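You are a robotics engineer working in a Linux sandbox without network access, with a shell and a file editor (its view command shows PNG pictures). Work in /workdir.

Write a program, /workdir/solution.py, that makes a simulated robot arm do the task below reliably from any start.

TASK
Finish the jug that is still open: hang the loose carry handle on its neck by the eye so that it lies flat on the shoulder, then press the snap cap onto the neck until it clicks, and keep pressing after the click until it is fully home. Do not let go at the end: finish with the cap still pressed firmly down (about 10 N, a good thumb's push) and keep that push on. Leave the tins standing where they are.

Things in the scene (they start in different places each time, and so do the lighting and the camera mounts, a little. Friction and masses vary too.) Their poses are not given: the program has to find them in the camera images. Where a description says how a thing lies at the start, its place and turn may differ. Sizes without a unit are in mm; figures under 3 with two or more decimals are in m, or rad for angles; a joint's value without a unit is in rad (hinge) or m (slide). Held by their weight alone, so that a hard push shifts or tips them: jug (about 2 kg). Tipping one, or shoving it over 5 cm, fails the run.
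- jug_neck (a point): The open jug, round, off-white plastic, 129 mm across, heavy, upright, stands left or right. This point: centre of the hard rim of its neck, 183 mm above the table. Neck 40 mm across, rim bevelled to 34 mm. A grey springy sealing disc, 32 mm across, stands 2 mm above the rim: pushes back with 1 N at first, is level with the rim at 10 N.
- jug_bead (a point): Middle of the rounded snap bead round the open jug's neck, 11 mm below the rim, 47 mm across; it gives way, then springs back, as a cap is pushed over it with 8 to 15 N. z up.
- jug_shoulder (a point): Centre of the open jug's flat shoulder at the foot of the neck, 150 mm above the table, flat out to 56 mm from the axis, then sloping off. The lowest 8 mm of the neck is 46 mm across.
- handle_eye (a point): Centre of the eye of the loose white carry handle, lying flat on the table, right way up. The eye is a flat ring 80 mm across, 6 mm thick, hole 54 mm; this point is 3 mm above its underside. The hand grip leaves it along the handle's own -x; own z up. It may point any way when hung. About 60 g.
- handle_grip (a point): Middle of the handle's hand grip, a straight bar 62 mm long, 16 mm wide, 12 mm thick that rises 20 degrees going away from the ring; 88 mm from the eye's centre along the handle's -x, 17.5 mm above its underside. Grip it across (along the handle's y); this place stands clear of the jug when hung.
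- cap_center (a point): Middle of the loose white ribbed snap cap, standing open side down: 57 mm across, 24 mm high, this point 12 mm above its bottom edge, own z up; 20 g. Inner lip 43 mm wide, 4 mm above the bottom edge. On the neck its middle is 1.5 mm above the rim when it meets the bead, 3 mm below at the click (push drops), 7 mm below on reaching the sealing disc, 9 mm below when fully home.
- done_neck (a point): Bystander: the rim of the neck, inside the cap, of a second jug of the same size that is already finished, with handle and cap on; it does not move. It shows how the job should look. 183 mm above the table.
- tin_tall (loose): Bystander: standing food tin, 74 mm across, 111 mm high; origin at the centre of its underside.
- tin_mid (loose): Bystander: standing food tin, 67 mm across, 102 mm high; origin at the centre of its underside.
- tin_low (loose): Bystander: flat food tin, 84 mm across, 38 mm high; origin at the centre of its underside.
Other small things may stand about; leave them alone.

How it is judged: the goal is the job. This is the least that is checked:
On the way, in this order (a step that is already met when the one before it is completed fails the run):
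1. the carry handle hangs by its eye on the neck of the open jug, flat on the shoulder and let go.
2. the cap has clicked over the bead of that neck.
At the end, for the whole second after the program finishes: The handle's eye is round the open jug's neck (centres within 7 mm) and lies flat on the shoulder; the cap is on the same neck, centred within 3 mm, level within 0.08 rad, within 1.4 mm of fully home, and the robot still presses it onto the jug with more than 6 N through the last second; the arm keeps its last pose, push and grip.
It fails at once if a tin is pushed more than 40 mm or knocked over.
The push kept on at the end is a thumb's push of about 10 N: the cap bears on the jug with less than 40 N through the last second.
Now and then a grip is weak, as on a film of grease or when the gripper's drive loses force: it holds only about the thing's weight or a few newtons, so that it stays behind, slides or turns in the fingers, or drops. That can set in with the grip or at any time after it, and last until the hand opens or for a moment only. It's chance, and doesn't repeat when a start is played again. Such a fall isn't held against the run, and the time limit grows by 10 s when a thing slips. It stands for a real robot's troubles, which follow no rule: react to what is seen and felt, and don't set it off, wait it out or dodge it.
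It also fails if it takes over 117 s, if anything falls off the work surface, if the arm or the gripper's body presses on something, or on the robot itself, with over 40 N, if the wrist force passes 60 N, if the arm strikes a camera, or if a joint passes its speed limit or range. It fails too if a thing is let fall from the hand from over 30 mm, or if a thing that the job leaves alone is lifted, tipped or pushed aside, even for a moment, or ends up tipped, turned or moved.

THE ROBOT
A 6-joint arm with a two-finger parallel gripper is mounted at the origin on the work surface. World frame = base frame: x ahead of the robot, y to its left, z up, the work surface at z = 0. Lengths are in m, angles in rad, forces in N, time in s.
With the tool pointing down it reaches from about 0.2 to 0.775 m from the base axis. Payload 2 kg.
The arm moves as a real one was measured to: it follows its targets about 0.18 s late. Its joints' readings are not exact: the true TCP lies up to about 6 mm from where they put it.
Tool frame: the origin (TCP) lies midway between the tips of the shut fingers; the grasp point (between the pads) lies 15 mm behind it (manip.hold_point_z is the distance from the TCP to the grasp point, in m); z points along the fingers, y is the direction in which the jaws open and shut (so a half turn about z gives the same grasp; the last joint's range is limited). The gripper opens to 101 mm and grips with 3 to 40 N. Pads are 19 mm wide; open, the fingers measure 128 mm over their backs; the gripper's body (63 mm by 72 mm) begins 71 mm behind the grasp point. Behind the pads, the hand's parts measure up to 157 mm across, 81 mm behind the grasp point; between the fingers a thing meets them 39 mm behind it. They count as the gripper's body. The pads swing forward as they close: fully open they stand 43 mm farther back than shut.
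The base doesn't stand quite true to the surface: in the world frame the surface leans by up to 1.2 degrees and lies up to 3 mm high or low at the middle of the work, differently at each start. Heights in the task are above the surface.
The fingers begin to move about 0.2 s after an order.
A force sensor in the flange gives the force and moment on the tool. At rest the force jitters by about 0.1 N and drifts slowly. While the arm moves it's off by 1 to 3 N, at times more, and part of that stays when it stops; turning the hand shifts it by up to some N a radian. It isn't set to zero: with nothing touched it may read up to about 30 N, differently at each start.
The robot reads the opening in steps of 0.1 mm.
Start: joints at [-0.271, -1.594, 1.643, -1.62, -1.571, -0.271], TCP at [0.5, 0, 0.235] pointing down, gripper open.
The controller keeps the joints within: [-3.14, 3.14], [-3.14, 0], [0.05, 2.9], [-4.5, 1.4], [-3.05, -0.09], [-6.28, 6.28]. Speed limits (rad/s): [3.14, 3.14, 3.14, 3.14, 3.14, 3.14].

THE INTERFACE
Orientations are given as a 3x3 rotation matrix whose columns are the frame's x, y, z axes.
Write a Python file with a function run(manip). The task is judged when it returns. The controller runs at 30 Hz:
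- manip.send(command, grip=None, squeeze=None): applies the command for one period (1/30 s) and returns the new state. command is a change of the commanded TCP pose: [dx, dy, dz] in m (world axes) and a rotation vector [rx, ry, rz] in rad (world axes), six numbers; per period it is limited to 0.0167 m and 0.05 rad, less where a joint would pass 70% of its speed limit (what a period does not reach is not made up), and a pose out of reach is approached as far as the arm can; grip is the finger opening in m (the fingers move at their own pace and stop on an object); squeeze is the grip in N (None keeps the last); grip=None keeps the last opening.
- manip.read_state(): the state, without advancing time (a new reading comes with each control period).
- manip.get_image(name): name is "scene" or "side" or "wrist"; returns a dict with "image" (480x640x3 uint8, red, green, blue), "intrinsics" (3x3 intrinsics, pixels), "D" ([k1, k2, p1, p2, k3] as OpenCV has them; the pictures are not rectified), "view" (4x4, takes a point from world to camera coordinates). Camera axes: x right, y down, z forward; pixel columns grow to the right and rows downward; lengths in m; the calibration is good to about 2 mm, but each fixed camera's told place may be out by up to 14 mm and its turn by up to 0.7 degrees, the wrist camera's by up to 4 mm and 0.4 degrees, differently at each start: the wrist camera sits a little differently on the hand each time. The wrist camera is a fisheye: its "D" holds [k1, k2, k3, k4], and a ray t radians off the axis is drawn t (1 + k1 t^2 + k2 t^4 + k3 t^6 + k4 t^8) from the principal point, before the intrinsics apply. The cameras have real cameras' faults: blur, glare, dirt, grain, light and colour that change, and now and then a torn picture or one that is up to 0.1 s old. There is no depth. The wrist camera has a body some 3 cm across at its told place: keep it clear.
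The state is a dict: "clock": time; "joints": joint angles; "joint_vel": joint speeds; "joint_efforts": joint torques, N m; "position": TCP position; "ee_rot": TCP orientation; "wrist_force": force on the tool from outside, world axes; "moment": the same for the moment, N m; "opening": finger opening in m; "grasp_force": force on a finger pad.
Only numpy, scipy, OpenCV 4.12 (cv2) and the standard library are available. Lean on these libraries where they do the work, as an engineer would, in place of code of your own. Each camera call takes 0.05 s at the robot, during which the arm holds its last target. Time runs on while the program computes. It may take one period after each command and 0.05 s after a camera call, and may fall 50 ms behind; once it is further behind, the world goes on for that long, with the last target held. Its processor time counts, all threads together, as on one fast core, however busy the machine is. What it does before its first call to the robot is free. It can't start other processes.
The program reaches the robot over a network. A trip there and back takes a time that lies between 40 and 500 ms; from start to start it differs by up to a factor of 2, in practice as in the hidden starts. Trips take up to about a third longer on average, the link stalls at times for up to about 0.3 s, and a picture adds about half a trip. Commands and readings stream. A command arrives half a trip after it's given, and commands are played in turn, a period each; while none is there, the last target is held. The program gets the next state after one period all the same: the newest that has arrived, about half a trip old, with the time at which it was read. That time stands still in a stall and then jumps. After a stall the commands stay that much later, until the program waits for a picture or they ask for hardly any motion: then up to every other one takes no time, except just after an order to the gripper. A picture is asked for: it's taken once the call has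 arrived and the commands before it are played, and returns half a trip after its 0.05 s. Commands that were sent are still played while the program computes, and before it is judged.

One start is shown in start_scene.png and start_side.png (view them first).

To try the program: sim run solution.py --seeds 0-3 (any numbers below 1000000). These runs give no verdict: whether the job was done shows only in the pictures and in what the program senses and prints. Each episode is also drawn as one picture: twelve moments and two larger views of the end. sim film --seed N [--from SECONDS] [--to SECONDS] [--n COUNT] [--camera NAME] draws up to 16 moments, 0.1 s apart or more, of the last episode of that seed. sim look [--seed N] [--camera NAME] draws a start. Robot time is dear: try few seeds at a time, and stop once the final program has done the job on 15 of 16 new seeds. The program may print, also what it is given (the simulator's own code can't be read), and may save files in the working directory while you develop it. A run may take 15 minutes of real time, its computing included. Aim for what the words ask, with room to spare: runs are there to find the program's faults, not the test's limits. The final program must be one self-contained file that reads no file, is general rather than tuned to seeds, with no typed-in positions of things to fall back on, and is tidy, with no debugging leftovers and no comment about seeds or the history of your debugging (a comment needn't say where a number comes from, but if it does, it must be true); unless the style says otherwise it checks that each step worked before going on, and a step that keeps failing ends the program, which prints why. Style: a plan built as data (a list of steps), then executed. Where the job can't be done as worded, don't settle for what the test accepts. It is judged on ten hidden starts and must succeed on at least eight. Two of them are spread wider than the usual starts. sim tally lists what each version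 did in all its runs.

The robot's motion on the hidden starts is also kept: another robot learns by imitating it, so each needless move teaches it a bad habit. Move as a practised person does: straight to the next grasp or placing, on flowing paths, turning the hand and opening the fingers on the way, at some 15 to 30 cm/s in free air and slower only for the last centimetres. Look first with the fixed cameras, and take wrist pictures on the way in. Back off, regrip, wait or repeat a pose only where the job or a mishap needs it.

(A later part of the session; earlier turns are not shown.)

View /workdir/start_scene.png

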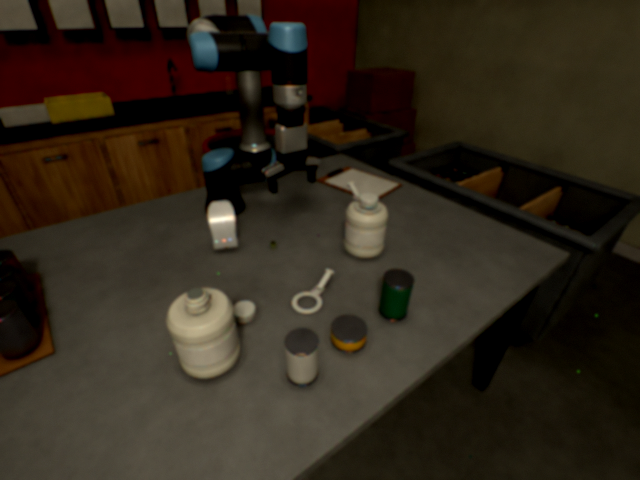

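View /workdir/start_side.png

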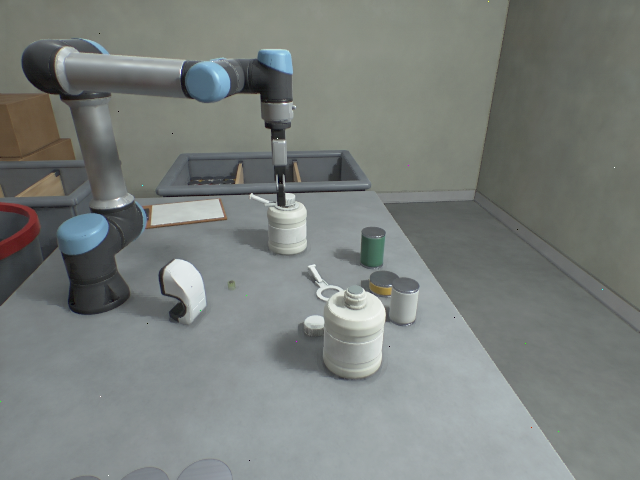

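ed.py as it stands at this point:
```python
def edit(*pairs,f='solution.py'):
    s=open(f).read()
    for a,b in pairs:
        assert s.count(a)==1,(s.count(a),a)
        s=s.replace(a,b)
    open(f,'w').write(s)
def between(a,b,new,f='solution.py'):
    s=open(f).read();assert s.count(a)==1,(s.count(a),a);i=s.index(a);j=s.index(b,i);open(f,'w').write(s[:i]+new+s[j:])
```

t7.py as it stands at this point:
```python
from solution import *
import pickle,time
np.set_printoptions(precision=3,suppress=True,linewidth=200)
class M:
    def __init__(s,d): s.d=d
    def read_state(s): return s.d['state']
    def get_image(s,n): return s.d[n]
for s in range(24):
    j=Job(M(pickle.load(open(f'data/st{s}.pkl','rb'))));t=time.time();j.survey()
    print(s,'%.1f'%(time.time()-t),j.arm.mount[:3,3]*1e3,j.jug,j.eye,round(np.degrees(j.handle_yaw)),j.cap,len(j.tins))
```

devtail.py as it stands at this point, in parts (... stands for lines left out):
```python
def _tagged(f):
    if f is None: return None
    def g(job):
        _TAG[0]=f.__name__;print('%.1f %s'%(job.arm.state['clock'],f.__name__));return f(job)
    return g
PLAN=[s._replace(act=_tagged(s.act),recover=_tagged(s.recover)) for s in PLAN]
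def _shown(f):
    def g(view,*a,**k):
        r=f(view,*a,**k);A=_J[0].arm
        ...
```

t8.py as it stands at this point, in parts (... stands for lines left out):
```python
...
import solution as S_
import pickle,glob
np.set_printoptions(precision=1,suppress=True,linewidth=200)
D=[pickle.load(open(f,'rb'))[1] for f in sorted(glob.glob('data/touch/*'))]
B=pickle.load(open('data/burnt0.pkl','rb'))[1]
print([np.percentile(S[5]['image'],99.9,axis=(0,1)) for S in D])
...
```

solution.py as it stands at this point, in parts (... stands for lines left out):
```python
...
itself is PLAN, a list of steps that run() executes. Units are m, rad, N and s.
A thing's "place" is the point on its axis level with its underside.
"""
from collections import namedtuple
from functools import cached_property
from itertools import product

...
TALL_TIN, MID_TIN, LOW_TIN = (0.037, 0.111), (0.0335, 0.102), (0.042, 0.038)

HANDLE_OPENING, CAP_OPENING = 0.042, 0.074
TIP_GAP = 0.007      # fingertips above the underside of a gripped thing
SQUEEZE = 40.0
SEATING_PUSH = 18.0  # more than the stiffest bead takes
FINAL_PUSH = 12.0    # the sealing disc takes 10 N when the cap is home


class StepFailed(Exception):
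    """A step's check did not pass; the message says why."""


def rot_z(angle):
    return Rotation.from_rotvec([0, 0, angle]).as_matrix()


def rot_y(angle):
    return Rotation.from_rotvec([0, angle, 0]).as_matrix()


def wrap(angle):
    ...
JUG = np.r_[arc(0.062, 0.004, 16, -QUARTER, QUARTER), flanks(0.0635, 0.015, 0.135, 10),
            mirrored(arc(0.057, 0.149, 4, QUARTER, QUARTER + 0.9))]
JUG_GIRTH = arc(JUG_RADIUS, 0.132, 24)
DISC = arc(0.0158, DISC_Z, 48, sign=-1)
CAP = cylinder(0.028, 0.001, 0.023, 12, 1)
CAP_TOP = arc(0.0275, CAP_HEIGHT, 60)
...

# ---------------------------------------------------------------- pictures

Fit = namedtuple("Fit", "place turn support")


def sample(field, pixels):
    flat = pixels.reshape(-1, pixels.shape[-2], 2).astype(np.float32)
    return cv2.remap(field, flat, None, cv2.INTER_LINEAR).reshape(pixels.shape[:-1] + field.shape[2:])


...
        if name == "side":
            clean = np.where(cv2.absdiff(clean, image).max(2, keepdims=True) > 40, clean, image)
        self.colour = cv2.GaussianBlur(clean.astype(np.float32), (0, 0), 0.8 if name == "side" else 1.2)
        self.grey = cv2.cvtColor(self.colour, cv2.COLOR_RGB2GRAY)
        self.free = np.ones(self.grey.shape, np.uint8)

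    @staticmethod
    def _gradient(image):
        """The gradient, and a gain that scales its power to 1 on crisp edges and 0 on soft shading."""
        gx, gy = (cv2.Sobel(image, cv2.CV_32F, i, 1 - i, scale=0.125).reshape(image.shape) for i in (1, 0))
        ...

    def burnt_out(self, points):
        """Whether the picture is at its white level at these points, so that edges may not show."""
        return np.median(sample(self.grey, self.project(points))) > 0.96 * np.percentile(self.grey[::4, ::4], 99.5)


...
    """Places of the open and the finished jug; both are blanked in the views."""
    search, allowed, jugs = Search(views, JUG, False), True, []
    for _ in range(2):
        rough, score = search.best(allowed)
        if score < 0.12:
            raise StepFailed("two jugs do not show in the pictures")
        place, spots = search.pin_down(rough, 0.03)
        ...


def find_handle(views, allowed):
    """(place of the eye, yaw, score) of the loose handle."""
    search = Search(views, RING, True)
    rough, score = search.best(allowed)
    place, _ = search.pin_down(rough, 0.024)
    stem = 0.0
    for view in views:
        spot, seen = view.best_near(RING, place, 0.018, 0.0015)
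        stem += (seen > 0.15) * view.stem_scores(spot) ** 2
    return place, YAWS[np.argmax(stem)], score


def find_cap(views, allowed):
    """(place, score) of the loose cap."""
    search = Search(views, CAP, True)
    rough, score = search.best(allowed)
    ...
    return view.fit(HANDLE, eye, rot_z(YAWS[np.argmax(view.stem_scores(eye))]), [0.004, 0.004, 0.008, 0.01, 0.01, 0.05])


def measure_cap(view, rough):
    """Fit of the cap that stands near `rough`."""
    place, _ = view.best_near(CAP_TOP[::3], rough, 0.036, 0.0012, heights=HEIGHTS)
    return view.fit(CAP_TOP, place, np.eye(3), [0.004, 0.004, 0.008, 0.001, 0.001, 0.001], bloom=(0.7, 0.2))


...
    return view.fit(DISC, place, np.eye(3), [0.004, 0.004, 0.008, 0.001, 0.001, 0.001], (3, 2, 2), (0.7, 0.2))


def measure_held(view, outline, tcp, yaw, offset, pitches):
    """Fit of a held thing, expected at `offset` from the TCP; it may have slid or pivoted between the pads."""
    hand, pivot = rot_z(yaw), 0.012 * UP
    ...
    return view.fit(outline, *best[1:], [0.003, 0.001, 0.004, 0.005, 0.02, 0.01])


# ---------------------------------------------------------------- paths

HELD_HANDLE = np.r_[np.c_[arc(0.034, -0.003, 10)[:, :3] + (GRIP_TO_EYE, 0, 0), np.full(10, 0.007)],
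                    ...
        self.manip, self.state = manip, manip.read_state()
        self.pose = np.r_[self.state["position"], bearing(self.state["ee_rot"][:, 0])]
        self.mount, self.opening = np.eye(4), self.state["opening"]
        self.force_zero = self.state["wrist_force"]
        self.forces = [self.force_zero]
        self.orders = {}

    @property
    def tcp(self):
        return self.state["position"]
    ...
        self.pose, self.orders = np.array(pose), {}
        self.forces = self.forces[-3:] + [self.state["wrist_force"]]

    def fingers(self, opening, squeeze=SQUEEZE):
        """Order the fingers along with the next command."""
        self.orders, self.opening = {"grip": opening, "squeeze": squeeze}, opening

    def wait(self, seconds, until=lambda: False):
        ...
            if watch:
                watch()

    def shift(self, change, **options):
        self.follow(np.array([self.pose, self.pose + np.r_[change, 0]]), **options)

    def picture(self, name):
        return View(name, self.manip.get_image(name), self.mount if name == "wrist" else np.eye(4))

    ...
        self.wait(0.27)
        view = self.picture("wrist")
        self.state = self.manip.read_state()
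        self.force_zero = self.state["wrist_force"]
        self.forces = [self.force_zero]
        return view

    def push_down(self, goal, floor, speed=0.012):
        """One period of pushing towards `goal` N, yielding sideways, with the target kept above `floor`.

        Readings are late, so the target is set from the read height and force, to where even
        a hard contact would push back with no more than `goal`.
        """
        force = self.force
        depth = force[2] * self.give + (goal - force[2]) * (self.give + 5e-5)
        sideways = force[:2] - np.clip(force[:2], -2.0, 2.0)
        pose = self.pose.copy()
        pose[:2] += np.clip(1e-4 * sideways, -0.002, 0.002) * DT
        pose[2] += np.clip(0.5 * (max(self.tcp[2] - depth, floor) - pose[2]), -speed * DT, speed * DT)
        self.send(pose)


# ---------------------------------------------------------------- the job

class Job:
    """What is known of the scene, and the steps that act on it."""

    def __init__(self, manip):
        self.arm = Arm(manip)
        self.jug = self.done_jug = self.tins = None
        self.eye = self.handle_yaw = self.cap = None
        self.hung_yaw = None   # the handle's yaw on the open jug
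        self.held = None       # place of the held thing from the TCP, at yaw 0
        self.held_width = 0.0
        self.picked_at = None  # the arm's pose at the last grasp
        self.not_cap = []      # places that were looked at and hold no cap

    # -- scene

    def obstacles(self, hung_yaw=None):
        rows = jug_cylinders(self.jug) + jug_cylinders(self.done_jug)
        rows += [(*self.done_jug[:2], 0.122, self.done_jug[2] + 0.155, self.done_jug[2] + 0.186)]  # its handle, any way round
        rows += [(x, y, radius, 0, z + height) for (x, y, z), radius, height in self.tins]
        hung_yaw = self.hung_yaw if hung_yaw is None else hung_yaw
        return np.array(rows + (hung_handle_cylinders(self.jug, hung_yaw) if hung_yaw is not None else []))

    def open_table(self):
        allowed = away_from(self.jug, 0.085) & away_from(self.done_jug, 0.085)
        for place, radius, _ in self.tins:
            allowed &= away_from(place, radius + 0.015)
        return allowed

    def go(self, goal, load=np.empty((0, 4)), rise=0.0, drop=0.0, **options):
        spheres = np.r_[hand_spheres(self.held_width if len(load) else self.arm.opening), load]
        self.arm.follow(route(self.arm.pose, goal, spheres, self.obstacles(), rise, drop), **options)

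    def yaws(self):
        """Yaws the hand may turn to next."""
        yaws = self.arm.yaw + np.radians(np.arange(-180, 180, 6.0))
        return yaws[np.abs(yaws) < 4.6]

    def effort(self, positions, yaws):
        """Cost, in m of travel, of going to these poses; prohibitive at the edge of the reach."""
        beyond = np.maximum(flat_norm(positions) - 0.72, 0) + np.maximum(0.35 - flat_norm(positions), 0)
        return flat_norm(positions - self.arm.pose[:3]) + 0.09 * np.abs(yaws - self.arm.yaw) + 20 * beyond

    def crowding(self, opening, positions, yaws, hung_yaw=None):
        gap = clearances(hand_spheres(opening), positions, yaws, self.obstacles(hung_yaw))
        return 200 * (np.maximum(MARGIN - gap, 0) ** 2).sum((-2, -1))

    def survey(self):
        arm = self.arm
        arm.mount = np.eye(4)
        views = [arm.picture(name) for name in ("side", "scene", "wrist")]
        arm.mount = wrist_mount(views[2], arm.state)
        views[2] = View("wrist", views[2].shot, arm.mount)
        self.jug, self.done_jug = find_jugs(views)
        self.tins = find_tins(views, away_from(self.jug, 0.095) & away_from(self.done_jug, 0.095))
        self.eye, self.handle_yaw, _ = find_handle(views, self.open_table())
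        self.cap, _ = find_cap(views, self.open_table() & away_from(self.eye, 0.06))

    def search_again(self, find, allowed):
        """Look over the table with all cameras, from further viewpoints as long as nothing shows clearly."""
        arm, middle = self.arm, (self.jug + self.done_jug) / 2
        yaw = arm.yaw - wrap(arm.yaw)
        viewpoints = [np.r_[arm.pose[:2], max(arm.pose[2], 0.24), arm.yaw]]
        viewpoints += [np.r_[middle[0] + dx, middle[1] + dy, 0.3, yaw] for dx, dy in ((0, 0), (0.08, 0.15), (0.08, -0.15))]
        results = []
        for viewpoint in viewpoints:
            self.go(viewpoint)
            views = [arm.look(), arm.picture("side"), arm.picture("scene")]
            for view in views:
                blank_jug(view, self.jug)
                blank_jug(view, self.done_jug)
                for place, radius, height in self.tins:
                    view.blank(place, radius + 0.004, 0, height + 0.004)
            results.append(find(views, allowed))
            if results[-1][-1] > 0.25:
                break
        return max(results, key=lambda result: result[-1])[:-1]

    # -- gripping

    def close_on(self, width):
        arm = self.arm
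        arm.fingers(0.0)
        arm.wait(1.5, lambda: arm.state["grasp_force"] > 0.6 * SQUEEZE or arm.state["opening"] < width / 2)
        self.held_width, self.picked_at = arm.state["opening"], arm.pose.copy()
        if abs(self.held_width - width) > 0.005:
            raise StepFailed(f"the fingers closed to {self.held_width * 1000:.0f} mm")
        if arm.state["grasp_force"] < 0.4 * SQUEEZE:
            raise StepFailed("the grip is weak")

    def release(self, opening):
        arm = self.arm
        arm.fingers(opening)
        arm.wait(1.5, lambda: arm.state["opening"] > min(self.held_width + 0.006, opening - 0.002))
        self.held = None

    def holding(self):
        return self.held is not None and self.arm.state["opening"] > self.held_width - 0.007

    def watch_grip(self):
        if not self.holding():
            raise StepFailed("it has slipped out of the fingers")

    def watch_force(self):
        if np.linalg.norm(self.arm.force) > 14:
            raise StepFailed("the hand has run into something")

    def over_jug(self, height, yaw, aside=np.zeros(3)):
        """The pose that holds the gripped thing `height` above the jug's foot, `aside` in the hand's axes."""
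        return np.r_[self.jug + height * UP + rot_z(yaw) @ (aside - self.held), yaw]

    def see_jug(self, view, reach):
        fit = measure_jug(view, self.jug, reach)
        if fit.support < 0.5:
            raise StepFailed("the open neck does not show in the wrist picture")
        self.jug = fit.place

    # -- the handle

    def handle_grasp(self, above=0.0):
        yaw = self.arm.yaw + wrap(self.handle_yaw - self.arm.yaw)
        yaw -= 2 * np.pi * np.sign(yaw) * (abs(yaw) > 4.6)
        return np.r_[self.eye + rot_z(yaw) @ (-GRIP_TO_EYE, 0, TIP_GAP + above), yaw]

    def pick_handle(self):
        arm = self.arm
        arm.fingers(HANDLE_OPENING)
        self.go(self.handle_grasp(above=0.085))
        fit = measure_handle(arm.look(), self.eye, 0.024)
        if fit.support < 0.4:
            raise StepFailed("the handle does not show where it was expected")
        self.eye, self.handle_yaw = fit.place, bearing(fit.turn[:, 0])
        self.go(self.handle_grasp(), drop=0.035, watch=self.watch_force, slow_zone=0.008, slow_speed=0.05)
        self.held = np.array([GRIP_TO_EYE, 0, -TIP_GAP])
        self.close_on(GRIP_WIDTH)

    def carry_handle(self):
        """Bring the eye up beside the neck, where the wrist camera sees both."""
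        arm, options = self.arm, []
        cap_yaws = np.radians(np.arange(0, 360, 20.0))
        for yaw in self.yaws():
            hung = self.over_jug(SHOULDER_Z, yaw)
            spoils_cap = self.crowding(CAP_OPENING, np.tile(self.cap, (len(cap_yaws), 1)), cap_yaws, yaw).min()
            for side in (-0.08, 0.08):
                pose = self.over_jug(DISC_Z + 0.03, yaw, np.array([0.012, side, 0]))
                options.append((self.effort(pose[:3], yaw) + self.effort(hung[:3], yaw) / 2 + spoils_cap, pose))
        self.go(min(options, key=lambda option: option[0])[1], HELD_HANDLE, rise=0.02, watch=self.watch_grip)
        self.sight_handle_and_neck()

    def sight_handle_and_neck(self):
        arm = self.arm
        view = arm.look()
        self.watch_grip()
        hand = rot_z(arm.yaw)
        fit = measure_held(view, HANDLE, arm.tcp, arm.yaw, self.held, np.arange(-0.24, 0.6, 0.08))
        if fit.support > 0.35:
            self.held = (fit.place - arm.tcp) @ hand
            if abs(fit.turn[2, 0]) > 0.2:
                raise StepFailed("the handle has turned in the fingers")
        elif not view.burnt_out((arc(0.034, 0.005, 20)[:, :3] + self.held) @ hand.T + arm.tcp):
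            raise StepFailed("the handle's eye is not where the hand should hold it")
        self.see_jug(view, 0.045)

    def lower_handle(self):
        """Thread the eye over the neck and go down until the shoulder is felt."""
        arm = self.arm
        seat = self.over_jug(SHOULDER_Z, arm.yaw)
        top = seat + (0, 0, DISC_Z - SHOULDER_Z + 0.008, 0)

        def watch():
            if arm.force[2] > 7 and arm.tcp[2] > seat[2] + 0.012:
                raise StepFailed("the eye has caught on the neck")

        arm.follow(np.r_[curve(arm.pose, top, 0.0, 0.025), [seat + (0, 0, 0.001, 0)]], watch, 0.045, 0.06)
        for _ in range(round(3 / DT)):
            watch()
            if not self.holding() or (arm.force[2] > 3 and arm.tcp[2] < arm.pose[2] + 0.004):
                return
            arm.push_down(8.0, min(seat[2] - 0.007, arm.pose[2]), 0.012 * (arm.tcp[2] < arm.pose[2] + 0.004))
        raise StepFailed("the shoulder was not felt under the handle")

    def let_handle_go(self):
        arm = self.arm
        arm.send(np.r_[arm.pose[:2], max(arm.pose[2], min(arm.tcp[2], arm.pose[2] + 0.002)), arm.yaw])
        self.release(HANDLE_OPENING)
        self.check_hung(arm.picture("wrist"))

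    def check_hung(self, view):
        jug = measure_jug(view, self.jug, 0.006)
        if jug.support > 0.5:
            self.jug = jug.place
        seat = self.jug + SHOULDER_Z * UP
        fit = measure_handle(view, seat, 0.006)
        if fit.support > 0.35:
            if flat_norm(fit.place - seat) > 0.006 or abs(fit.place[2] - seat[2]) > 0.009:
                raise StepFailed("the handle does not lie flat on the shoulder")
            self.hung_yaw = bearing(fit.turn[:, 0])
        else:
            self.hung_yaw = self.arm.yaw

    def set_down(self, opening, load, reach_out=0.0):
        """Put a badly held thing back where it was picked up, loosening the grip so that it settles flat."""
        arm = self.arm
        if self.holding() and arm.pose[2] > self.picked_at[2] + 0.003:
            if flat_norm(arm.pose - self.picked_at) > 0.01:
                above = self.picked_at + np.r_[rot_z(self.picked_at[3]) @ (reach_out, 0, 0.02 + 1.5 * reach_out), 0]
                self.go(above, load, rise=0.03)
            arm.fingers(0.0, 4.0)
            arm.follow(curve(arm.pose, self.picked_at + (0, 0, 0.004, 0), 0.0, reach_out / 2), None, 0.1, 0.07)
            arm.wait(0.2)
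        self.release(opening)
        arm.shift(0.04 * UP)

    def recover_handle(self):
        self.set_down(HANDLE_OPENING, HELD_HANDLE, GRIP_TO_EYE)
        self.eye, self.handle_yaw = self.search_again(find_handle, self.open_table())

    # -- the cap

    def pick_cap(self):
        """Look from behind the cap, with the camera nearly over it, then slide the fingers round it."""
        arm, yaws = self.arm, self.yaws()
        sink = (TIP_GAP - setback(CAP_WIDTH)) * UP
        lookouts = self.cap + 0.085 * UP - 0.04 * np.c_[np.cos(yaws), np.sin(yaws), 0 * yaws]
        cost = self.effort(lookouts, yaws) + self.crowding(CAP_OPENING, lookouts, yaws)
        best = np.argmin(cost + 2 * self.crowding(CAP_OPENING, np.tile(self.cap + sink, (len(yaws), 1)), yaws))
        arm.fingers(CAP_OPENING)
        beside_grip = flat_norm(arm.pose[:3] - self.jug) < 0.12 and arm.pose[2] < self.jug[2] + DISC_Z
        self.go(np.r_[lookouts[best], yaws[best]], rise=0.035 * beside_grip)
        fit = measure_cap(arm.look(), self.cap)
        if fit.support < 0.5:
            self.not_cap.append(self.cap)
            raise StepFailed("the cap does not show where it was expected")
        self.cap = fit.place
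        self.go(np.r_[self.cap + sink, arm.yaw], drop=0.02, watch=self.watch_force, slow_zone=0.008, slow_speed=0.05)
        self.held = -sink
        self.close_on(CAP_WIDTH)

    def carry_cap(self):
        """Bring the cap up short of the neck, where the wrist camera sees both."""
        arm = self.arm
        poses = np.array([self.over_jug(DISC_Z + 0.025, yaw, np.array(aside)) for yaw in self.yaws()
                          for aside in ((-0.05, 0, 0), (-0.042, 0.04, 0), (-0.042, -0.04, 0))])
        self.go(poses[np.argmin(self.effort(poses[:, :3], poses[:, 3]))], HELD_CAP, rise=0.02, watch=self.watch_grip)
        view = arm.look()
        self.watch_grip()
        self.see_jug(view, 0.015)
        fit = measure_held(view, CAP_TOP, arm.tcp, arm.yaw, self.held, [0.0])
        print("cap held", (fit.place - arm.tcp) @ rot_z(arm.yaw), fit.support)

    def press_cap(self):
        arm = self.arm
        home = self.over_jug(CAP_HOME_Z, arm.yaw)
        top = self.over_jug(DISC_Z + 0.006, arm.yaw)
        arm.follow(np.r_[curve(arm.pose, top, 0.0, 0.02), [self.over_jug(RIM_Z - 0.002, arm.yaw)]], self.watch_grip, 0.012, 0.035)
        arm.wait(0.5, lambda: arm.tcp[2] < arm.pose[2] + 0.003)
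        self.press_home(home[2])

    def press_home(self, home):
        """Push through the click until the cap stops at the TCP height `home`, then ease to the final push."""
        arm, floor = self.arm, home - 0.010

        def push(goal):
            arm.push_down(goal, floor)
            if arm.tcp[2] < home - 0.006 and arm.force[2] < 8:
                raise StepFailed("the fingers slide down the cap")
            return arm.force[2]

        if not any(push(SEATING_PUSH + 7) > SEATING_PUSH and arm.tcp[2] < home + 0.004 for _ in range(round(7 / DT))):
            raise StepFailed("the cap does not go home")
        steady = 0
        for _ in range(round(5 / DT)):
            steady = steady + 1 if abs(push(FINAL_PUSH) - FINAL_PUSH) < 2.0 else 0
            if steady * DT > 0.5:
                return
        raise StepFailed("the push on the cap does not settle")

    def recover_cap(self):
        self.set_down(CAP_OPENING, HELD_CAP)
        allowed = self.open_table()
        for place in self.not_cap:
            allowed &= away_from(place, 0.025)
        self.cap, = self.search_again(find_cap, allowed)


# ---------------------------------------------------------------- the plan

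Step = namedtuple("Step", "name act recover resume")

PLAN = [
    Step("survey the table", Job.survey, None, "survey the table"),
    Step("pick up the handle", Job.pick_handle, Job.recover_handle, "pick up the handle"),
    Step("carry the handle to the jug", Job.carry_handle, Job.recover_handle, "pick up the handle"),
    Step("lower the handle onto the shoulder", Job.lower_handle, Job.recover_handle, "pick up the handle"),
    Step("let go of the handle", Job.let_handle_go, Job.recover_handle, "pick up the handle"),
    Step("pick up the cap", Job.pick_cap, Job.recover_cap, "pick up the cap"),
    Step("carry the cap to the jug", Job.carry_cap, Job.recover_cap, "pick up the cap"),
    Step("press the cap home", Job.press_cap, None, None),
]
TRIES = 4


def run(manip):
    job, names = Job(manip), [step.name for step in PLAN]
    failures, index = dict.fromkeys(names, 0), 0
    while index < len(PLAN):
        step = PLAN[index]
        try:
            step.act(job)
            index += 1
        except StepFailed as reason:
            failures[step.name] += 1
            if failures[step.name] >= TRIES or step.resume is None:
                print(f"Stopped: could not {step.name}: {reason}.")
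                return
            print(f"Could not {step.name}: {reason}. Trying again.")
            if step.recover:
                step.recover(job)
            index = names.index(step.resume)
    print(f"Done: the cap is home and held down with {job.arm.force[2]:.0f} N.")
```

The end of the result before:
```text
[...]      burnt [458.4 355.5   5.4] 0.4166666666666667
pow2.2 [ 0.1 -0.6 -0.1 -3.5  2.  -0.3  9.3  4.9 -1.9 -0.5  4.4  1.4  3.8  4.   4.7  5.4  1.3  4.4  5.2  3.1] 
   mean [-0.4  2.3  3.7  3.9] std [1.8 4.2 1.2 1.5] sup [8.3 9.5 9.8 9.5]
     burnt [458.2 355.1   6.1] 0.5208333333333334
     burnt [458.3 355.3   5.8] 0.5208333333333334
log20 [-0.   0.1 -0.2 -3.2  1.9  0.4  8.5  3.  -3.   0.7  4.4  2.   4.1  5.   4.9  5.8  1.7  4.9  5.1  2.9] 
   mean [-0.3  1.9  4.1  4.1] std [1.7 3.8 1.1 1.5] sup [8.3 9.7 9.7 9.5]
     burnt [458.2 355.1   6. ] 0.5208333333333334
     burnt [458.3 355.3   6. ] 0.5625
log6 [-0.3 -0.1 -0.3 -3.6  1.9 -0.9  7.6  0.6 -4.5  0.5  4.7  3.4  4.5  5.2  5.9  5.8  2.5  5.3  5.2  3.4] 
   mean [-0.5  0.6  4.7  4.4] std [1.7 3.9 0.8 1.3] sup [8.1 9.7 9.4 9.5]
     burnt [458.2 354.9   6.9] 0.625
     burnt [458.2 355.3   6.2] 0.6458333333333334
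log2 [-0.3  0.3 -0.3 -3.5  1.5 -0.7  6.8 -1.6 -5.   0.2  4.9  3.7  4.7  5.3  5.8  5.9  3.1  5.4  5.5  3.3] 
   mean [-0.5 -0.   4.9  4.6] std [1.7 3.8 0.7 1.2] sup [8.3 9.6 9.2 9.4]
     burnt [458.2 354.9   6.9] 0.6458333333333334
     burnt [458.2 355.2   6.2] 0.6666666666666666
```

```bash
cd /workdir; python3 - <<'E'
from ed import *
edit(("""        self.grey = cv2.cvtColor(self.colour, cv2.COLOR_RGB2GRAY)
""","""        self.grey = cv2.cvtColor(self.colour, cv2.COLOR_RGB2GRAY)
        if name == "wrist":
            stretched = cv2.cvtColor(cv2.LUT(clean, HIGHLIGHT_STRETCH), cv2.COLOR_RGB2GRAY)
            self.grey = cv2.GaussianBlur(stretched, (0, 0), 1.2)
"""),
('''Fit = namedtuple("Fit", "place turn support")
''','''Fit = namedtuple("Fit", "place turn support")

# The wrist camera squeezes its highlights into the few levels below 177; this spreads them again.
LEVELS = np.minimum(np.arange(256), 178)
HIGHLIGHT_STRETCH = np.float32(LEVELS - 35 * np.log(1 - LEVELS / 181))
'''),
("> 0.96 * np.percentile(self.grey[::4, ::4], 99.5)","> HIGHLIGHT_STRETCH[171]"),
("DISC = arc(0.0158,","DISC = arc(0.0161,"),
("""    place, _ = view.best_near(CAP_TOP[::3], rough, 0.036, 0.0012, heights=HEIGHTS)
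    return view.fit(CAP_TOP, place, np.eye(3), [0.004, 0.004, 0.008, 0.001, 0.001, 0.001], bloom=(0.7, 0.2))""",
"""    place, _ = view.best_near(CAP_TOP[::2], rough, reach, 0.001)
    return view.fit(CAP_TOP, place, np.eye(3), [0.004, 0.004, 0.002, 0.001, 0.001, 0.001], bloom=(0.8, 0.6))"""),
("def measure_cap(view, rough):\n    \"\"\"Fit of the cap that stands near `rough`.","def measure_cap(view, rough, reach):\n    \"\"\"Fit of the cap that stands near `rough`, whose height is trusted more than the cap's blurred size."),
('''class StepFailed(Exception):
    """A step's check did not pass; the message says why."""
''','''class StepFailed(Exception):
    """A step's check did not pass; the message says why."""


class BadGrip(StepFailed):
    """The thing is held weakly, has moved in the fingers, or is gone."""


class NeckUnseen(StepFailed):
    """The wrist picture does not show the open neck."""
'''),
("""        self.force_zero = self.state["wrist_force"]
        self.forces = [self.force_zero]
        return view""","""        self.force_zero = self.state["wrist_force"]
        self.forces = [self.force_zero]
        if np.linalg.norm(self.tcp - self.pose[:3]) > 0.008 and np.abs(self.state["joint_vel"]).max() < 0.01:
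            self.pose[:3] = self.tcp  # the target was out of reach, and the controller has dropped the rest
        return view"""),
("""        sideways = force[:2] - np.clip(force[:2], -2.0, 2.0)""","""        sideways = force[:2] - np.clip(force[:2], -1.5, 1.5)"""),
("np.clip(1e-4 * sideways, -0.002, 0.002)","np.clip(2e-4 * sideways, -0.002, 0.002)"),
("SEATING_PUSH = 18.0","SEATING_PUSH = 17.0"),
("SQUEEZE = 40.0\n","SQUEEZE, FIRM_GRIP = 40.0, 31.0\n"),
("def fingers(self, opening, squeeze=SQUEEZE):","def fingers(self, opening):"),('"squeeze": squeeze}','"squeeze": SQUEEZE}'),
)
between("def measure_held(","# ---------------------------------------------------------------- paths",'''def measure_held_handle(view, tcp, yaw, offset):
    """Fit of the gripped handle, expected at `offset` from the TCP; it may have slid or pivoted between the pads."""
    hand, pivot = rot_z(yaw), 0.012 * UP
    slides = np.array(list(product(np.arange(-0.009, 0.0091, 0.0015), [0.0], np.arange(-0.016, 0.0081, 0.004))))
    guesses = []
    for pitch in np.arange(-0.24, 0.6, 0.08):
        turn = hand @ rot_y(pitch)
        places = tcp + (pivot + slides) @ hand.T + turn @ (offset - pivot)
        scores = view.scores(HANDLE[:, :3] @ turn.T + places[:, None], HANDLE[:, 3:] @ turn.T)
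        scores -= 3 * np.linalg.norm(slides, axis=1) + 0.1 * abs(pitch)
        guesses.append((scores.max(), places[np.argmax(scores)], turn))
    _, place, turn = max(guesses, key=lambda guess: guess[0])
    return view.fit(HANDLE, place, turn, [0.003, 0.001, 0.004, 0.005, 0.02, 0.01])


def measure_held_cap(view, tcp, yaw, offset):
    """Fit of the gripped cap, expected at `offset` from the TCP; it may have slid along the fingers."""
    hand, slides = rot_z(yaw), np.arange(-0.016, 0.0081, 0.001)
    places = tcp + hand @ offset + slides[:, None] * UP
    scores = view.scores(*view.facing(CAP_TOP, places)) - 5 * np.abs(slides)
    return view.fit(CAP_TOP, places[np.argmax(scores)], hand, [0.0003, 0.0005, 0.003, 0.001, 0.001, 0.001], (4, 2, 2), (0.5, 1.0))


def hung_handle(view, jug):
    """(yaw, score) of a handle that lies on the jug's shoulder round the neck."""
    eyes = jug + np.array(list(product(*[np.arange(-0.004, 0.0041, 0.002)] * 2, [SHOULDER_Z])))
    scores = view.scores(*placed(HANDLE, eyes[:, None], YAWS)).max(0)
    return YAWS[np.argmax(scores)], float(scores.max() - np.median(scores))


''')
s=open('solution.py').read();i=s.index("# ---------------------------------------------------------------- the job")
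open('solution.py','w').write(s[:i]+'''# ---------------------------------------------------------------- the job

class Job:
    """What is known of the scene, and the steps that act on it."""

    def __init__(self, manip):
        self.arm = Arm(manip)
        self.jug = self.done_jug = self.tins = None
        self.eye = self.handle_yaw = self.cap = None
        self.hung_yaw = None        # the handle's yaw once it is on the open jug
        self.held = None            # place of the held thing from the TCP, in the hand's axes at yaw 0
        self.held_width = 0.0
        self.picked_at = None       # the arm's pose at the last grasp
        self.rise = 0.0             # how far the next move must first go straight up
        self.shoulder_felt = False
        self.poor_lookouts = []     # poses from which the neck did not show
        self.not_there = []         # places where a close look did not find the thing sought

    # -- scene

    def obstacles(self, hung_yaw=None):
        rows = jug_cylinders(self.jug) + jug_cylinders(self.done_jug)
        rows += [(*self.done_jug[:2], 0.122, self.done_jug[2] + 0.155, self.done_jug[2] + 0.186)]  # its handle, any way round
        rows += [(x, y, radius, 0, z + height) for (x, y, z), radius, height in self.tins]
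        hung_yaw = self.hung_yaw if hung_yaw is None else hung_yaw
        return np.array(rows + (hung_handle_cylinders(self.jug, hung_yaw) if hung_yaw is not None else []))

    def open_table(self):
        allowed = away_from(self.jug, 0.085) & away_from(self.done_jug, 0.085)
        for place, radius, _ in self.tins:
            allowed &= away_from(place, radius + 0.015)
        return allowed

    def on_table(self, place):
        """The place at the table's height, from the least-leaning plane through the jug's foot and the handle's."""
        middle = (self.jug + self.eye)[:2] / 2
        span = (self.jug - self.eye) / 2
        lean = span[:2] * span[2] / (dot(span[:2], span[:2]) + 0.1 ** 2)
        return np.r_[place[:2], (self.jug[2] + self.eye[2]) / 2 + lean @ (place[:2] - middle)]

    def survey(self):
        arm = self.arm
        arm.mount = np.eye(4)
        views = [arm.picture(name) for name in ("side", "scene", "wrist")]
        arm.mount = wrist_mount(views[2], arm.state)
        views[2] = View("wrist", views[2].shot, arm.mount)
        self.jug, self.done_jug = find_jugs(views)
        self.tins = find_tins(views, away_from(self.jug, 0.095) & away_from(self.done_jug, 0.095))
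        self.eye, self.handle_yaw = find_handle(views, self.open_table())
        self.cap = find_cap(views, self.open_table() & away_from(self.eye, 0.06))

    def search_views(self, opening):
        """Let go, then yield pictures from all cameras with the wrist camera over one part of the table after another."""
        arm, middle = self.arm, (self.jug + self.done_jug) / 2
        self.release(opening)
        spots = [middle[:2] + (dx, dy) for dx in (-0.08, 0.1) for dy in (-0.15, 0.15)]
        viewpoint = np.r_[arm.pose[:2], max(arm.pose[2] + 0.04, 0.24), arm.yaw]
        while True:
            self.go(viewpoint)
            views = [arm.look(), arm.picture("side"), arm.picture("scene")]
            for view in views:
                blank_jug(view, self.jug)
                blank_jug(view, self.done_jug)
                for place, radius, height in self.tins:
                    view.blank(place, radius + 0.004, 0, height + 0.004)
            yield views
            if not spots:
                return
            spots.sort(key=lambda spot: flat_norm(spot - arm.pose[:2]))
            viewpoint = np.r_[spots.pop(0), 0.3, arm.yaw]

    # -- moving

    def go(self, goal, load=np.empty((0, 4)), drop=0.0, **options):
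        spheres = np.r_[hand_spheres(self.held_width if len(load) else self.arm.opening), load]
        path = route(self.arm.pose, goal, spheres, self.obstacles(), self.rise, drop)
        self.rise = 0.0
        self.arm.follow(path, **options)

    def yaws(self):
        """Yaws the hand may turn to next."""
        yaws = self.arm.yaw + np.radians(np.arange(-180, 180, 6.0))
        return yaws[np.abs(yaws) < MAX_YAW]

    def effort(self, positions, yaws):
        """Cost, in m of travel, of going to these poses; prohibitive at the edge of the reach."""
        beyond = np.maximum(flat_norm(positions) - 0.72, 0) + np.maximum(0.35 - flat_norm(positions), 0)
        return flat_norm(positions - self.arm.pose[:3]) + 0.09 * np.abs(yaws - self.arm.yaw) + 20 * beyond

    def crowding(self, opening, positions, yaws, hung_yaw=None):
        """Cost, in m of travel, of the hand being close to other things at these poses."""
        gap = clearances(hand_spheres(opening), positions, yaws, self.obstacles(hung_yaw))
        return 200 * (np.maximum(MARGIN - gap, 0) ** 2).sum((-2, -1))

    def over_jug(self, height, yaw, aside=(0, 0, 0)):
        """The pose that holds the gripped thing `height` above the jug's foot, `aside` in the hand's axes."""
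        return np.r_[self.jug + height * UP + rot_z(yaw) @ (aside - self.held), yaw]

    def watch_force(self):
        if np.linalg.norm(self.arm.force) > 14:
            self.rise = 0.03
            raise StepFailed("the hand has run into something")

    # -- gripping

    def close_on(self, width, offset):
        """Grip a thing of this width whose place is at `offset` from the TCP."""
        arm = self.arm
        arm.fingers(0.0)
        arm.wait(1.3, lambda: arm.state["grasp_force"] > FIRM_GRIP or arm.state["opening"] < width / 2)
        self.held_width, self.picked_at, self.rise = arm.state["opening"], arm.pose.copy(), 0.02
        if abs(self.held_width - width) > 0.005:
            raise StepFailed(f"the fingers closed to {self.held_width * 1000:.0f} mm")
        self.held = offset
        self.watch_grip()

    def release(self, opening):
        arm = self.arm
        if arm.opening < opening:
            arm.fingers(opening)
            arm.wait(1.5, lambda: arm.state["opening"] > min(self.held_width + 0.006, opening - 0.002))
            self.rise = 0.035
        self.held = None

    def holding(self):
        return self.held is not None and self.arm.state["opening"] > self.held_width - 0.006

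    def watch_grip(self):
        """A weak grip counts only while the thing is low enough to be put back before it falls."""
        if not self.holding():
            raise BadGrip("it has slipped out of the fingers")
        if self.arm.state["grasp_force"] < FIRM_GRIP and self.arm.tcp[2] < self.picked_at[2] + 0.07:
            raise BadGrip("the grip is weak")

    def put_back(self, opening, load, dangle=0.0):
        """Return the held thing to where it was picked up; one that may dangle is dragged flat on the way down."""
        arm, spot = self.arm, self.picked_at + (0, 0, 0.012, 0)
        if not self.holding():
            raise StepFailed("it is no longer in the hand")
        if arm.pose[2] > SHOULDER_Z:
            self.go(spot + np.r_[rot_z(spot[3]) @ (dangle, 0, 0.02 + 1.4 * dangle), 0], load)
        if arm.pose[2] > spot[2]:
            with suppress(StepFailed):
                arm.follow(curve(arm.pose, spot, 0.0, 0.3 * (arm.pose[2] - spot[2])), self.watch_force, 0.02, 0.08)
            arm.wait(0.1)
        self.release(opening)

    # -- the handle

    def handle_grasp(self, above=0.0):
        """The pose that grips the handle with its eye under the wrist camera."""
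        yaw = self.arm.yaw + wrap(self.handle_yaw - self.arm.yaw)
        yaw -= 2 * np.pi * np.sign(yaw) * (abs(yaw) > MAX_YAW + 0.3)
        return np.r_[self.eye + rot_z(yaw) @ (-GRIP_TO_EYE, 0, TIP_GAP + above), yaw]

    def pick_handle(self):
        arm = self.arm
        arm.fingers(HANDLE_OPENING)
        self.go(self.handle_grasp(above=0.085))
        fit = measure_handle(arm.look(), self.eye, 0.036)
        if fit.support < 0.5:
            raise StepFailed("the handle does not show where it was expected")
        self.eye, self.handle_yaw = fit.place, bearing(fit.turn[:, 0])
        self.go(self.handle_grasp(), drop=0.035, watch=self.watch_force, slow_zone=0.008, slow_speed=0.05)
        self.close_on(GRIP_WIDTH, np.array([GRIP_TO_EYE, 0, -TIP_GAP]))

    def carry_handle(self):
        """Bring the eye up beside the neck, turned so that the hung handle leaves room to pick up the cap."""
        cap_yaws, options = np.radians(np.arange(0, 360, 30.0)), []
        for yaw in self.yaws():
            cost = self.effort(self.over_jug(SHOULDER_Z, yaw)[:3], yaw) / 2
            cost += self.crowding(CAP_OPENING, np.tile(self.cap, (len(cap_yaws), 1)), cap_yaws, yaw).min()
            for side in (-0.08, 0.08):
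                pose = self.over_jug(DISC_Z + 0.03, yaw, (0.012, side, 0))
                tried = sum(flat_norm(pose - poor) < 0.06 for poor in self.poor_lookouts)
                options.append((cost + self.effort(pose[:3], yaw) + tried, pose))
        self.go(min(options, key=lambda option: option[0])[1], HELD_HANDLE, watch=self.watch_grip)

    def sight_eye_and_neck(self):
        arm = self.arm
        view, hand = arm.look(), rot_z(arm.yaw)
        self.watch_grip()
        fit = measure_held_handle(view, arm.tcp, arm.yaw, self.held)
        if fit.support > 0.35:
            self.held = (fit.place - arm.tcp) @ hand
            if abs(fit.turn[2, 0]) > 0.2:
                raise BadGrip("the handle has turned in the fingers")
        elif not view.burnt_out((arc(0.034, 0.005, 20)[:, :3] + self.held) @ hand.T + arm.tcp):
            raise BadGrip("the handle's eye is not where the hand should hold it")
        fit = measure_jug(view, self.jug, 0.045)
        if fit.support < 0.45:
            self.poor_lookouts.append(arm.pose.copy())
            if measure_cap(view, self.jug + CAP_HOME_Z * UP, 0.04).support > 0.7:
                self.jug, self.done_jug = self.done_jug, self.jug
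                raise NeckUnseen("this is the finished jug")
            raise NeckUnseen("the open neck does not show in the wrist picture")
        self.jug = fit.place

    def lower_handle(self):
        """Thread the eye over the neck and go down until the shoulder is felt."""
        arm = self.arm
        seat = self.over_jug(SHOULDER_Z, arm.yaw)
        top = seat + (0, 0, DISC_Z - SHOULDER_Z + 0.008, 0)

        def watch():
            if np.linalg.norm(arm.force) > 8 and arm.tcp[2] > seat[2] + 0.012:
                self.rise = top[2] + 0.01 - arm.pose[2]
                raise StepFailed("the eye has caught on the neck")

        arm.follow(np.r_[curve(arm.pose, top, 0.0, 0.025), [seat]], watch, 0.045, 0.06)
        arm.wait(0.8, lambda: watch() or arm.tcp[2] < seat[2] + 0.004)
        for _ in range(round(2 / DT)):
            self.shoulder_felt = self.holding() and arm.force[2] > 2.5
            if self.shoulder_felt or not self.holding():
                return
            arm.push_down(18.0, seat[2] - 0.008, rising=False)
        if hung_handle(arm.look(), self.jug)[1] < HUNG_SCORE:
            self.rise = top[2] + 0.01 - arm.pose[2]
            raise BadGrip("the handle is neither felt nor seen on the shoulder")

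    def let_handle_go(self):
        arm = self.arm
        self.release(HANDLE_OPENING)
        if arm.state["grasp_force"] > 3:
            raise StepFailed("the fingers have not opened")
        yaw, score = hung_handle(arm.picture("wrist") if self.shoulder_felt else arm.look(), self.jug)
        if score < HUNG_SCORE and not self.shoulder_felt:
            raise StepFailed("the handle does not lie on the shoulder")
        self.hung_yaw = yaw if score > HUNG_SCORE else arm.yaw

    def put_handle_back(self):
        self.put_back(HANDLE_OPENING, HELD_HANDLE, GRIP_TO_EYE)

    def search_handle(self):
        for views in self.search_views(HANDLE_OPENING):
            fit = measure_handle(views[0], find_handle(views, self.open_table())[0], 0.012)
            if fit.support > 0.5:
                self.eye, self.handle_yaw = fit.place, bearing(fit.turn[:, 0])
                return
        raise StepFailed("it does not lie flat anywhere in view")

    # -- the cap

    def pick_cap(self):
        """Look from behind the cap, with the camera nearly over it, then slide the fingers round it."""
        arm, yaws = self.arm, self.yaws()
        self.cap = self.on_table(self.cap)
        sink = (TIP_GAP - setback(CAP_WIDTH)) * UP
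        lookouts = self.cap + 0.085 * UP - 0.04 * np.c_[np.cos(yaws), np.sin(yaws), 0 * yaws]
        cost = self.effort(lookouts, yaws) + self.crowding(CAP_OPENING, lookouts, yaws)
        best = np.argmin(cost + 2 * self.crowding(CAP_OPENING, np.tile(self.cap + sink, (len(yaws), 1)), yaws))
        arm.fingers(CAP_OPENING)
        self.go(np.r_[lookouts[best], yaws[best]])
        fit = measure_cap(arm.look(), self.cap, 0.032)
        if fit.support < 0.5:
            raise StepFailed("the cap does not show where it was expected")
        self.cap = fit.place
        self.go(np.r_[self.cap + sink, arm.yaw], drop=0.02, watch=self.watch_force, slow_zone=0.008, slow_speed=0.05)
        self.close_on(CAP_WIDTH, -sink)

    def carry_cap(self):
        """Bring the cap up just short of the neck, where the wrist camera sees both."""
        poses = np.array([self.over_jug(DISC_Z + 0.025, yaw, aside) for yaw in self.yaws()
                          for aside in ((-0.05, 0, 0), (-0.042, 0.04, 0), (-0.042, -0.04, 0))])
        self.go(poses[np.argmin(self.effort(poses[:, :3], poses[:, 3]))], HELD_CAP, watch=self.watch_grip)

    def sight_cap_and_neck(self):
        """Refine both; where glare hides one of them, its earlier measurement stands."""
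        arm = self.arm
        view = arm.look()
        self.watch_grip()
        neck, cap = measure_jug(view, self.jug, 0.015), measure_held_cap(view, arm.tcp, arm.yaw, self.held)
        if neck.support > 0.45:
            self.jug = neck.place
        if cap.support > 0.4:
            self.held = (cap.place - arm.tcp) @ rot_z(arm.yaw)

    def set_cap_on_neck(self):
        arm = self.arm
        top, end = self.over_jug(DISC_Z + 0.006, arm.yaw), self.over_jug(RIM_Z - 0.002, arm.yaw)
        arm.follow(np.r_[curve(arm.pose, top, 0.0, 0.02), [end]], self.watch_grip, 0.012, 0.035)

    def push_cap(self, goal):
        """One period of pressing; returns the push felt and how far the cap should be above home."""
        arm, home = self.arm, self.over_jug(CAP_HOME_Z, self.arm.yaw)[2]
        arm.push_down(goal, home - 0.011, rising=arm.force[2] > 5)
        if arm.tcp[2] < home - 0.007 and arm.force[2] < 8:
            raise BadGrip("the fingers slide down the cap")
        return arm.force[2], arm.tcp[2] - home

    def press_cap_home(self):
        """Push through the click, where the push drops, and on until the cap stops hard."""
        peak_push, peak_height, clicked = 0.0, 0.0, False
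        for time in np.arange(0, 9, DT):
            push, height = self.push_cap(SEATING_PUSH + 5 + 2 * max(time - 5, 0))
            if push > peak_push and not clicked:
                peak_push, peak_height = push, height
            clicked |= peak_push > 5 and push < peak_push - 5
            if push > SEATING_PUSH and (height < 0.004 or (clicked and height < min(peak_height - 0.006, 0.008))):
                return
        self.rise = 0.025
        raise StepFailed("the cap does not go home")

    def keep_pushing(self):
        steady = 0.0
        for _ in range(round(5 / DT)):
            push, _ = self.push_cap(FINAL_PUSH)
            steady = steady + DT if abs(push - FINAL_PUSH) < 2.0 else 0.0
            if steady > 0.5:
                return
        raise BadGrip("the push on the cap does not settle")

    def put_fingertips_on_cap(self):
        """Leave the cap on the neck and come down on its top with shut fingers, like a thumb."""
        arm, loose_z = self.arm, CAP_HOME_Z + 0.008
        self.release(CAP_OPENING)
        self.go(np.r_[self.jug + 0.215 * UP, arm.yaw])
        if measure_cap(arm.look(), self.jug + loose_z * UP, 0.008).support < 0.35:
            raise StepFailed("the cap is not on the neck")
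        arm.fingers(0.0)
        arm.wait(1.5, lambda: arm.state["opening"] < 0.02)
        self.held, self.held_width = -CAP_HEIGHT * UP, 0.0
        arm.follow(np.array([arm.pose, self.over_jug(loose_z + 0.006, arm.yaw)]))

    def put_cap_back(self):
        self.put_back(CAP_OPENING, HELD_CAP)

    def search_cap(self):
        allowed = self.open_table()
        for views in self.search_views(CAP_OPENING):
            fit = measure_cap(views[0], self.on_table(find_cap(views, allowed)), 0.02)
            if fit.support > 0.6:
                self.cap = fit.place
                return
        raise StepFailed("it does not stand anywhere in view")


# ---------------------------------------------------------------- the plan

# `remedies` names the step to go to for each kind of failure; the first kind that fits counts.
# `then` names the step that follows a remedy.
Step = namedtuple("Step", "name act remedies then", defaults=[None])

PLAN = [
    Step("survey the table", Job.survey, {StepFailed: "survey the table"}),
    Step("pick up the handle", Job.pick_handle, {BadGrip: "put the handle back", StepFailed: "search for the handle"}),
    Step("carry the handle to the jug", Job.carry_handle, {BadGrip: "put the handle back"}),
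    Step("sight the eye and the neck", Job.sight_eye_and_neck,
         {BadGrip: "put the handle back", NeckUnseen: "carry the handle to the jug"}),
    Step("lower the handle onto the shoulder", Job.lower_handle,
         {BadGrip: "put the handle back", StepFailed: "carry the handle to the jug"}),
    Step("let go of the handle", Job.let_handle_go, {StepFailed: "search for the handle"}),
    Step("pick up the cap", Job.pick_cap, {BadGrip: "put the cap back", StepFailed: "search for the cap"}),
    Step("carry the cap to the jug", Job.carry_cap, {BadGrip: "put the cap back"}),
    Step("sight the cap and the neck", Job.sight_cap_and_neck, {BadGrip: "search for the cap"}),
    Step("set the cap on the neck", Job.set_cap_on_neck, {BadGrip: "put the fingertips on the cap"}),
    Step("press the cap home", Job.press_cap_home,
         {BadGrip: "put the fingertips on the cap", StepFailed: "carry the cap to the jug"}),
    Step("keep the push on", Job.keep_pushing, {BadGrip: "put the fingertips on the cap"}),
]
REMEDIES = [
    Step("put the handle back", Job.put_handle_back, {StepFailed: "search for the handle"}, "pick up the handle"),
    Step("search for the handle", Job.search_handle, {}, "pick up the handle"),
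    Step("put the cap back", Job.put_cap_back, {StepFailed: "search for the cap"}, "pick up the cap"),
    Step("search for the cap", Job.search_cap, {}, "pick up the cap"),
    Step("put the fingertips on the cap", Job.put_fingertips_on_cap, {StepFailed: "search for the cap"}, "press the cap home"),
]
TRIES = 6


def run(manip):
    steps = {step.name: step for step in PLAN + REMEDIES}
    following = {step.name: after.name for step, after in zip(PLAN, PLAN[1:])}
    job, failures, name = Job(manip), Counter(), PLAN[0].name
    while name:
        step = steps[name]
        try:
            step.act(job)
            name = step.then or following.get(name)
        except StepFailed as failure:
            failures[name] += 1
            remedy = next((to for kind, to in step.remedies.items() if isinstance(failure, kind)), None)
            if remedy is None or failures[name] >= TRIES:
                print(f"Stopped: could not {name}: {failure}.")
                return
            print(f"Could not {name}: {failure}. Next: {remedy}.")
            name = remedy
    print(f"Done: the cap is home and held down with {job.arm.force[2]:.0f} N.")
''')
edit(("from collections import namedtuple\n","from collections import Counter, namedtuple\nfrom contextlib import suppress\n"),
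("        self.not_there = []         # places where a close look did not find the thing sought\n",""),
("TIP_GAP = 0.007 ","MAX_YAW = 4.4        # keeps the last joint inside its range\nHUNG_SCORE = 0.06    # the least that a handle on the shoulder scores\nTIP_GAP = 0.007 "),
('''"""(place of the eye, yaw, score) of the loose handle."""''','''"""Place of the loose handle's eye, and its yaw."""'''),
("    rough, score = search.best(allowed)\n    place, _ = search.pin_down(rough, 0.024)","    place, _ = search.pin_down(search.best(allowed)[0], 0.024)"),
("YAWS[np.argmax(stem)], score","YAWS[np.argmax(stem)]"),
('''"""(place, score) of the loose cap."""''','''"""Place of the loose cap."""'''),
("    rough, score = search.best(allowed)\n    return search.pin_down(rough, 0.018)[0], score","    return search.pin_down(search.best(allowed)[0], 0.018)[0]"),
("def push_down(self, goal, floor, speed=0.012):","def push_down(self, goal, floor, rising):"),
("        a hard contact would push back with no more than `goal`.\n","        a hard contact would push back with no more than `goal`. It goes up only if `rising`.\n"),
("-speed * DT, speed * DT)","-0.012 * DT, 0.012 * DT * rising)"),
)
between("    def shift(self","    def picture(","")
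s=open('devtail.py').read()
s=s.replace("PLAN=[s._replace(act=_tagged(s.act),recover=_tagged(s.recover)) for s in PLAN]","PLAN=[s._replace(act=_tagged(s.act)) for s in PLAN];REMEDIES=[s._replace(act=_tagged(s.act)) for s in REMEDIES]\n_hh=hung_handle\ndef hung_handle(v,j):\n    r=_hh(v,j);print('    #%d hung %.2f dyaw %.2f felt'%(len(_SH)-1,r[1],wrap(r[0]-_J[0].arm.yaw)),_J[0].shoulder_felt,'seat err %.1f'%((_J[0].arm.tcp[2]+_hd[0]-j[2]-.15)*1e3));return r\n_hd=[0]")
s=s.replace("        _TAG[0]=f.__name__;print('%.1f %s'%(job.arm.state['clock'],f.__name__));return f(job)","        _TAG[0]=f.__name__\n        if job.held is not None:_hd[0]=job.held[2]\n        if f.__name__[:4] in('pick','put_','sear','pres'):print('%.1f %s'%(job.arm.state['clock'],f.__name__))\n        return f(job)")
open('devtail.py','w').write(s)
E
python3 t7.py; cat > t9.py <<'E'
from solution import *
import pickle,glob,time
for f in sorted(glob.glob('data/touch/*')):
    S=pickle.load(open(f,'rb'))[1];print('bare',[round(hung_handle(View('wrist',S[i],S[i]['mount']),S[-1]['job']['jug']-.003*UP)[1],3) for i in (7,8)])
for f in ('24072','6199'):
    S=pickle.load(open(f'data/ex_{f}.pkl','rb'))[1];t=time.time()
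    print([(s['tag'],np.round(hung_handle(View('wrist',s,s['mount']),S[-1]['job']['jug']-.003*UP),3)) for s in S if s['tag'] in('let_handle_go','carry_cap')],time.time()-t)
E
python3 t9.py
```

```text
0 1.0 [-1.034 -1.624  0.603] [0.454 0.365 0.002] [0.517 0.201 0.   ] -180 [0.457 0.03  0.   ] 3
1 0.9 [ 2.844 -0.831  0.139] [ 0.58  -0.383 -0.001] [ 0.575 -0.177 -0.001] 33 [0.604 0.019 0.004] 3
2 0.9 [-0.444 -1.94  -1.487] [0.539 0.361 0.005] [ 0.557 -0.064  0.005] 30 [0.631 0.046 0.005] 3
3 1.1 [0.221 0.524 1.814] [ 0.535 -0.215 -0.003] [ 0.452  0.177 -0.003] 84 [0.64  0.012 0.   ] 3
4 1.5 [ 0.199  2.41  -2.748] [0.517 0.407 0.003] [ 0.585 -0.118  0.006] -105 [0.617 0.164 0.004] 3
5 1.4 [-0.815  4.032 -1.124] [ 0.489 -0.297  0.   ] [0.615 0.012 0.003] -132 [ 0.544 -0.117  0.002] 3
6 1.4 [-0.983 -0.021  2.902] [0.485 0.373 0.005] [ 0.542 -0.005  0.005] -60 [0.628 0.146 0.005] 3
7 1.3 [1.363 0.166 0.667] [ 0.435 -0.329  0.001] [ 0.483 -0.005  0.003] 96 [ 0.623 -0.185  0.006] 3
8 1.3 [ 1.598 -0.317  0.306] [ 0.413  0.418 -0.003] [ 0.487  0.15  -0.002] 126 [ 0.667 -0.177 -0.   ] 3
9 1.3 [-1.475  0.643  0.779] [ 0.667 -0.211  0.004] [ 0.418 -0.13   0.004] 135 [0.474 0.016 0.004] 3
10 1.2 [ 2.739 -0.852 -2.62 ] [0.561 0.197 0.006] [ 0.489 -0.165  0.008] -48 [0.685 0.197 0.003] 3
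11 1.3 [-1.019 -2.022 -2.473] [0.589 0.213 0.004] [ 0.415 -0.105  0.002] -96 [0.507 0.038 0.001] 3
12 1.3 [0.707 1.389 2.433] [ 0.617 -0.242  0.001] [ 0.583 -0.018 -0.003] 132 [ 0.507 -0.172  0.003] 3
13 1.5 [-1.897  0.134  1.463] [ 0.526 -0.355  0.005] [ 0.49  -0.005  0.003] 138 [ 0.562 -0.168  0.005] 3
14 1.4 [-0.569 -1.123 -0.104] [ 0.631 -0.235  0.002] [ 0.479  0.115 -0.002] -108 [ 0.673 -0.109  0.005] 3
15 1.2 [3.866 0.51  1.615] [0.526 0.286 0.001] [ 0.466 -0.183 -0.002] -174 [ 0.695  0.111 -0.   ] 3
16 1.4 [ 0.948 -1.952  1.238] [ 0.452 -0.261  0.002] [ 0.632  0.182 -0.003] 138 [ 0.543 -0.031  0.001] 3
17 1.4 [0.802 2.433 2.886] [0.591 0.333 0.001] [0.495 0.061 0.   ] -153 [ 0.687 -0.102 -0.002] 3
18 1.3 [-0.362 -2.179  2.098] [ 0.481 -0.36   0.005] [ 0.572 -0.02   0.003] -111 [0.448 0.143 0.001] 3
19 1.3 [ 2.389 -0.393 -0.282] [ 0.517 -0.27   0.004] [0.499 0.033 0.003] 132 [0.66  0.087 0.001] 3
20 1.9 [0.079 0.491 1.35 ] [ 0.562 -0.264  0.002] [ 0.598  0.051 -0.001] 72 [ 0.652 -0.161  0.006] 3
21 1.3 [0.005 1.6   1.045] [0.547 0.374 0.002] [0.498 0.015 0.001] 63 [ 0.649 -0.023  0.007] 3
22 1.4 [-0.391 -0.398 -1.802] [ 0.639 -0.224  0.007] [ 0.472 -0.233  0.005] -126 [0.588 0.123 0.006] 3
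23 1.4 [-0.129 -1.181  2.597] [0.621 0.283 0.   ] [ 0.503 -0.188  0.004] -30 [ 0.475  0.197 -0.002] 3
bare [0.018, 0.028]
bare [0.011, 0.034]
bare [0.031, 0.027]
bare [0.02, 0.048]
bare [0.036, 0.026]
[('let_handle_go', array([0.785, 0.123])), ('carry_cap', array([0.785, 0.059]))] 0.15603351593017578
[('let_handle_go', array([0.524, 0.139])), ('carry_cap', array([0.524, 0.127]))] 0.12127065658569336
```

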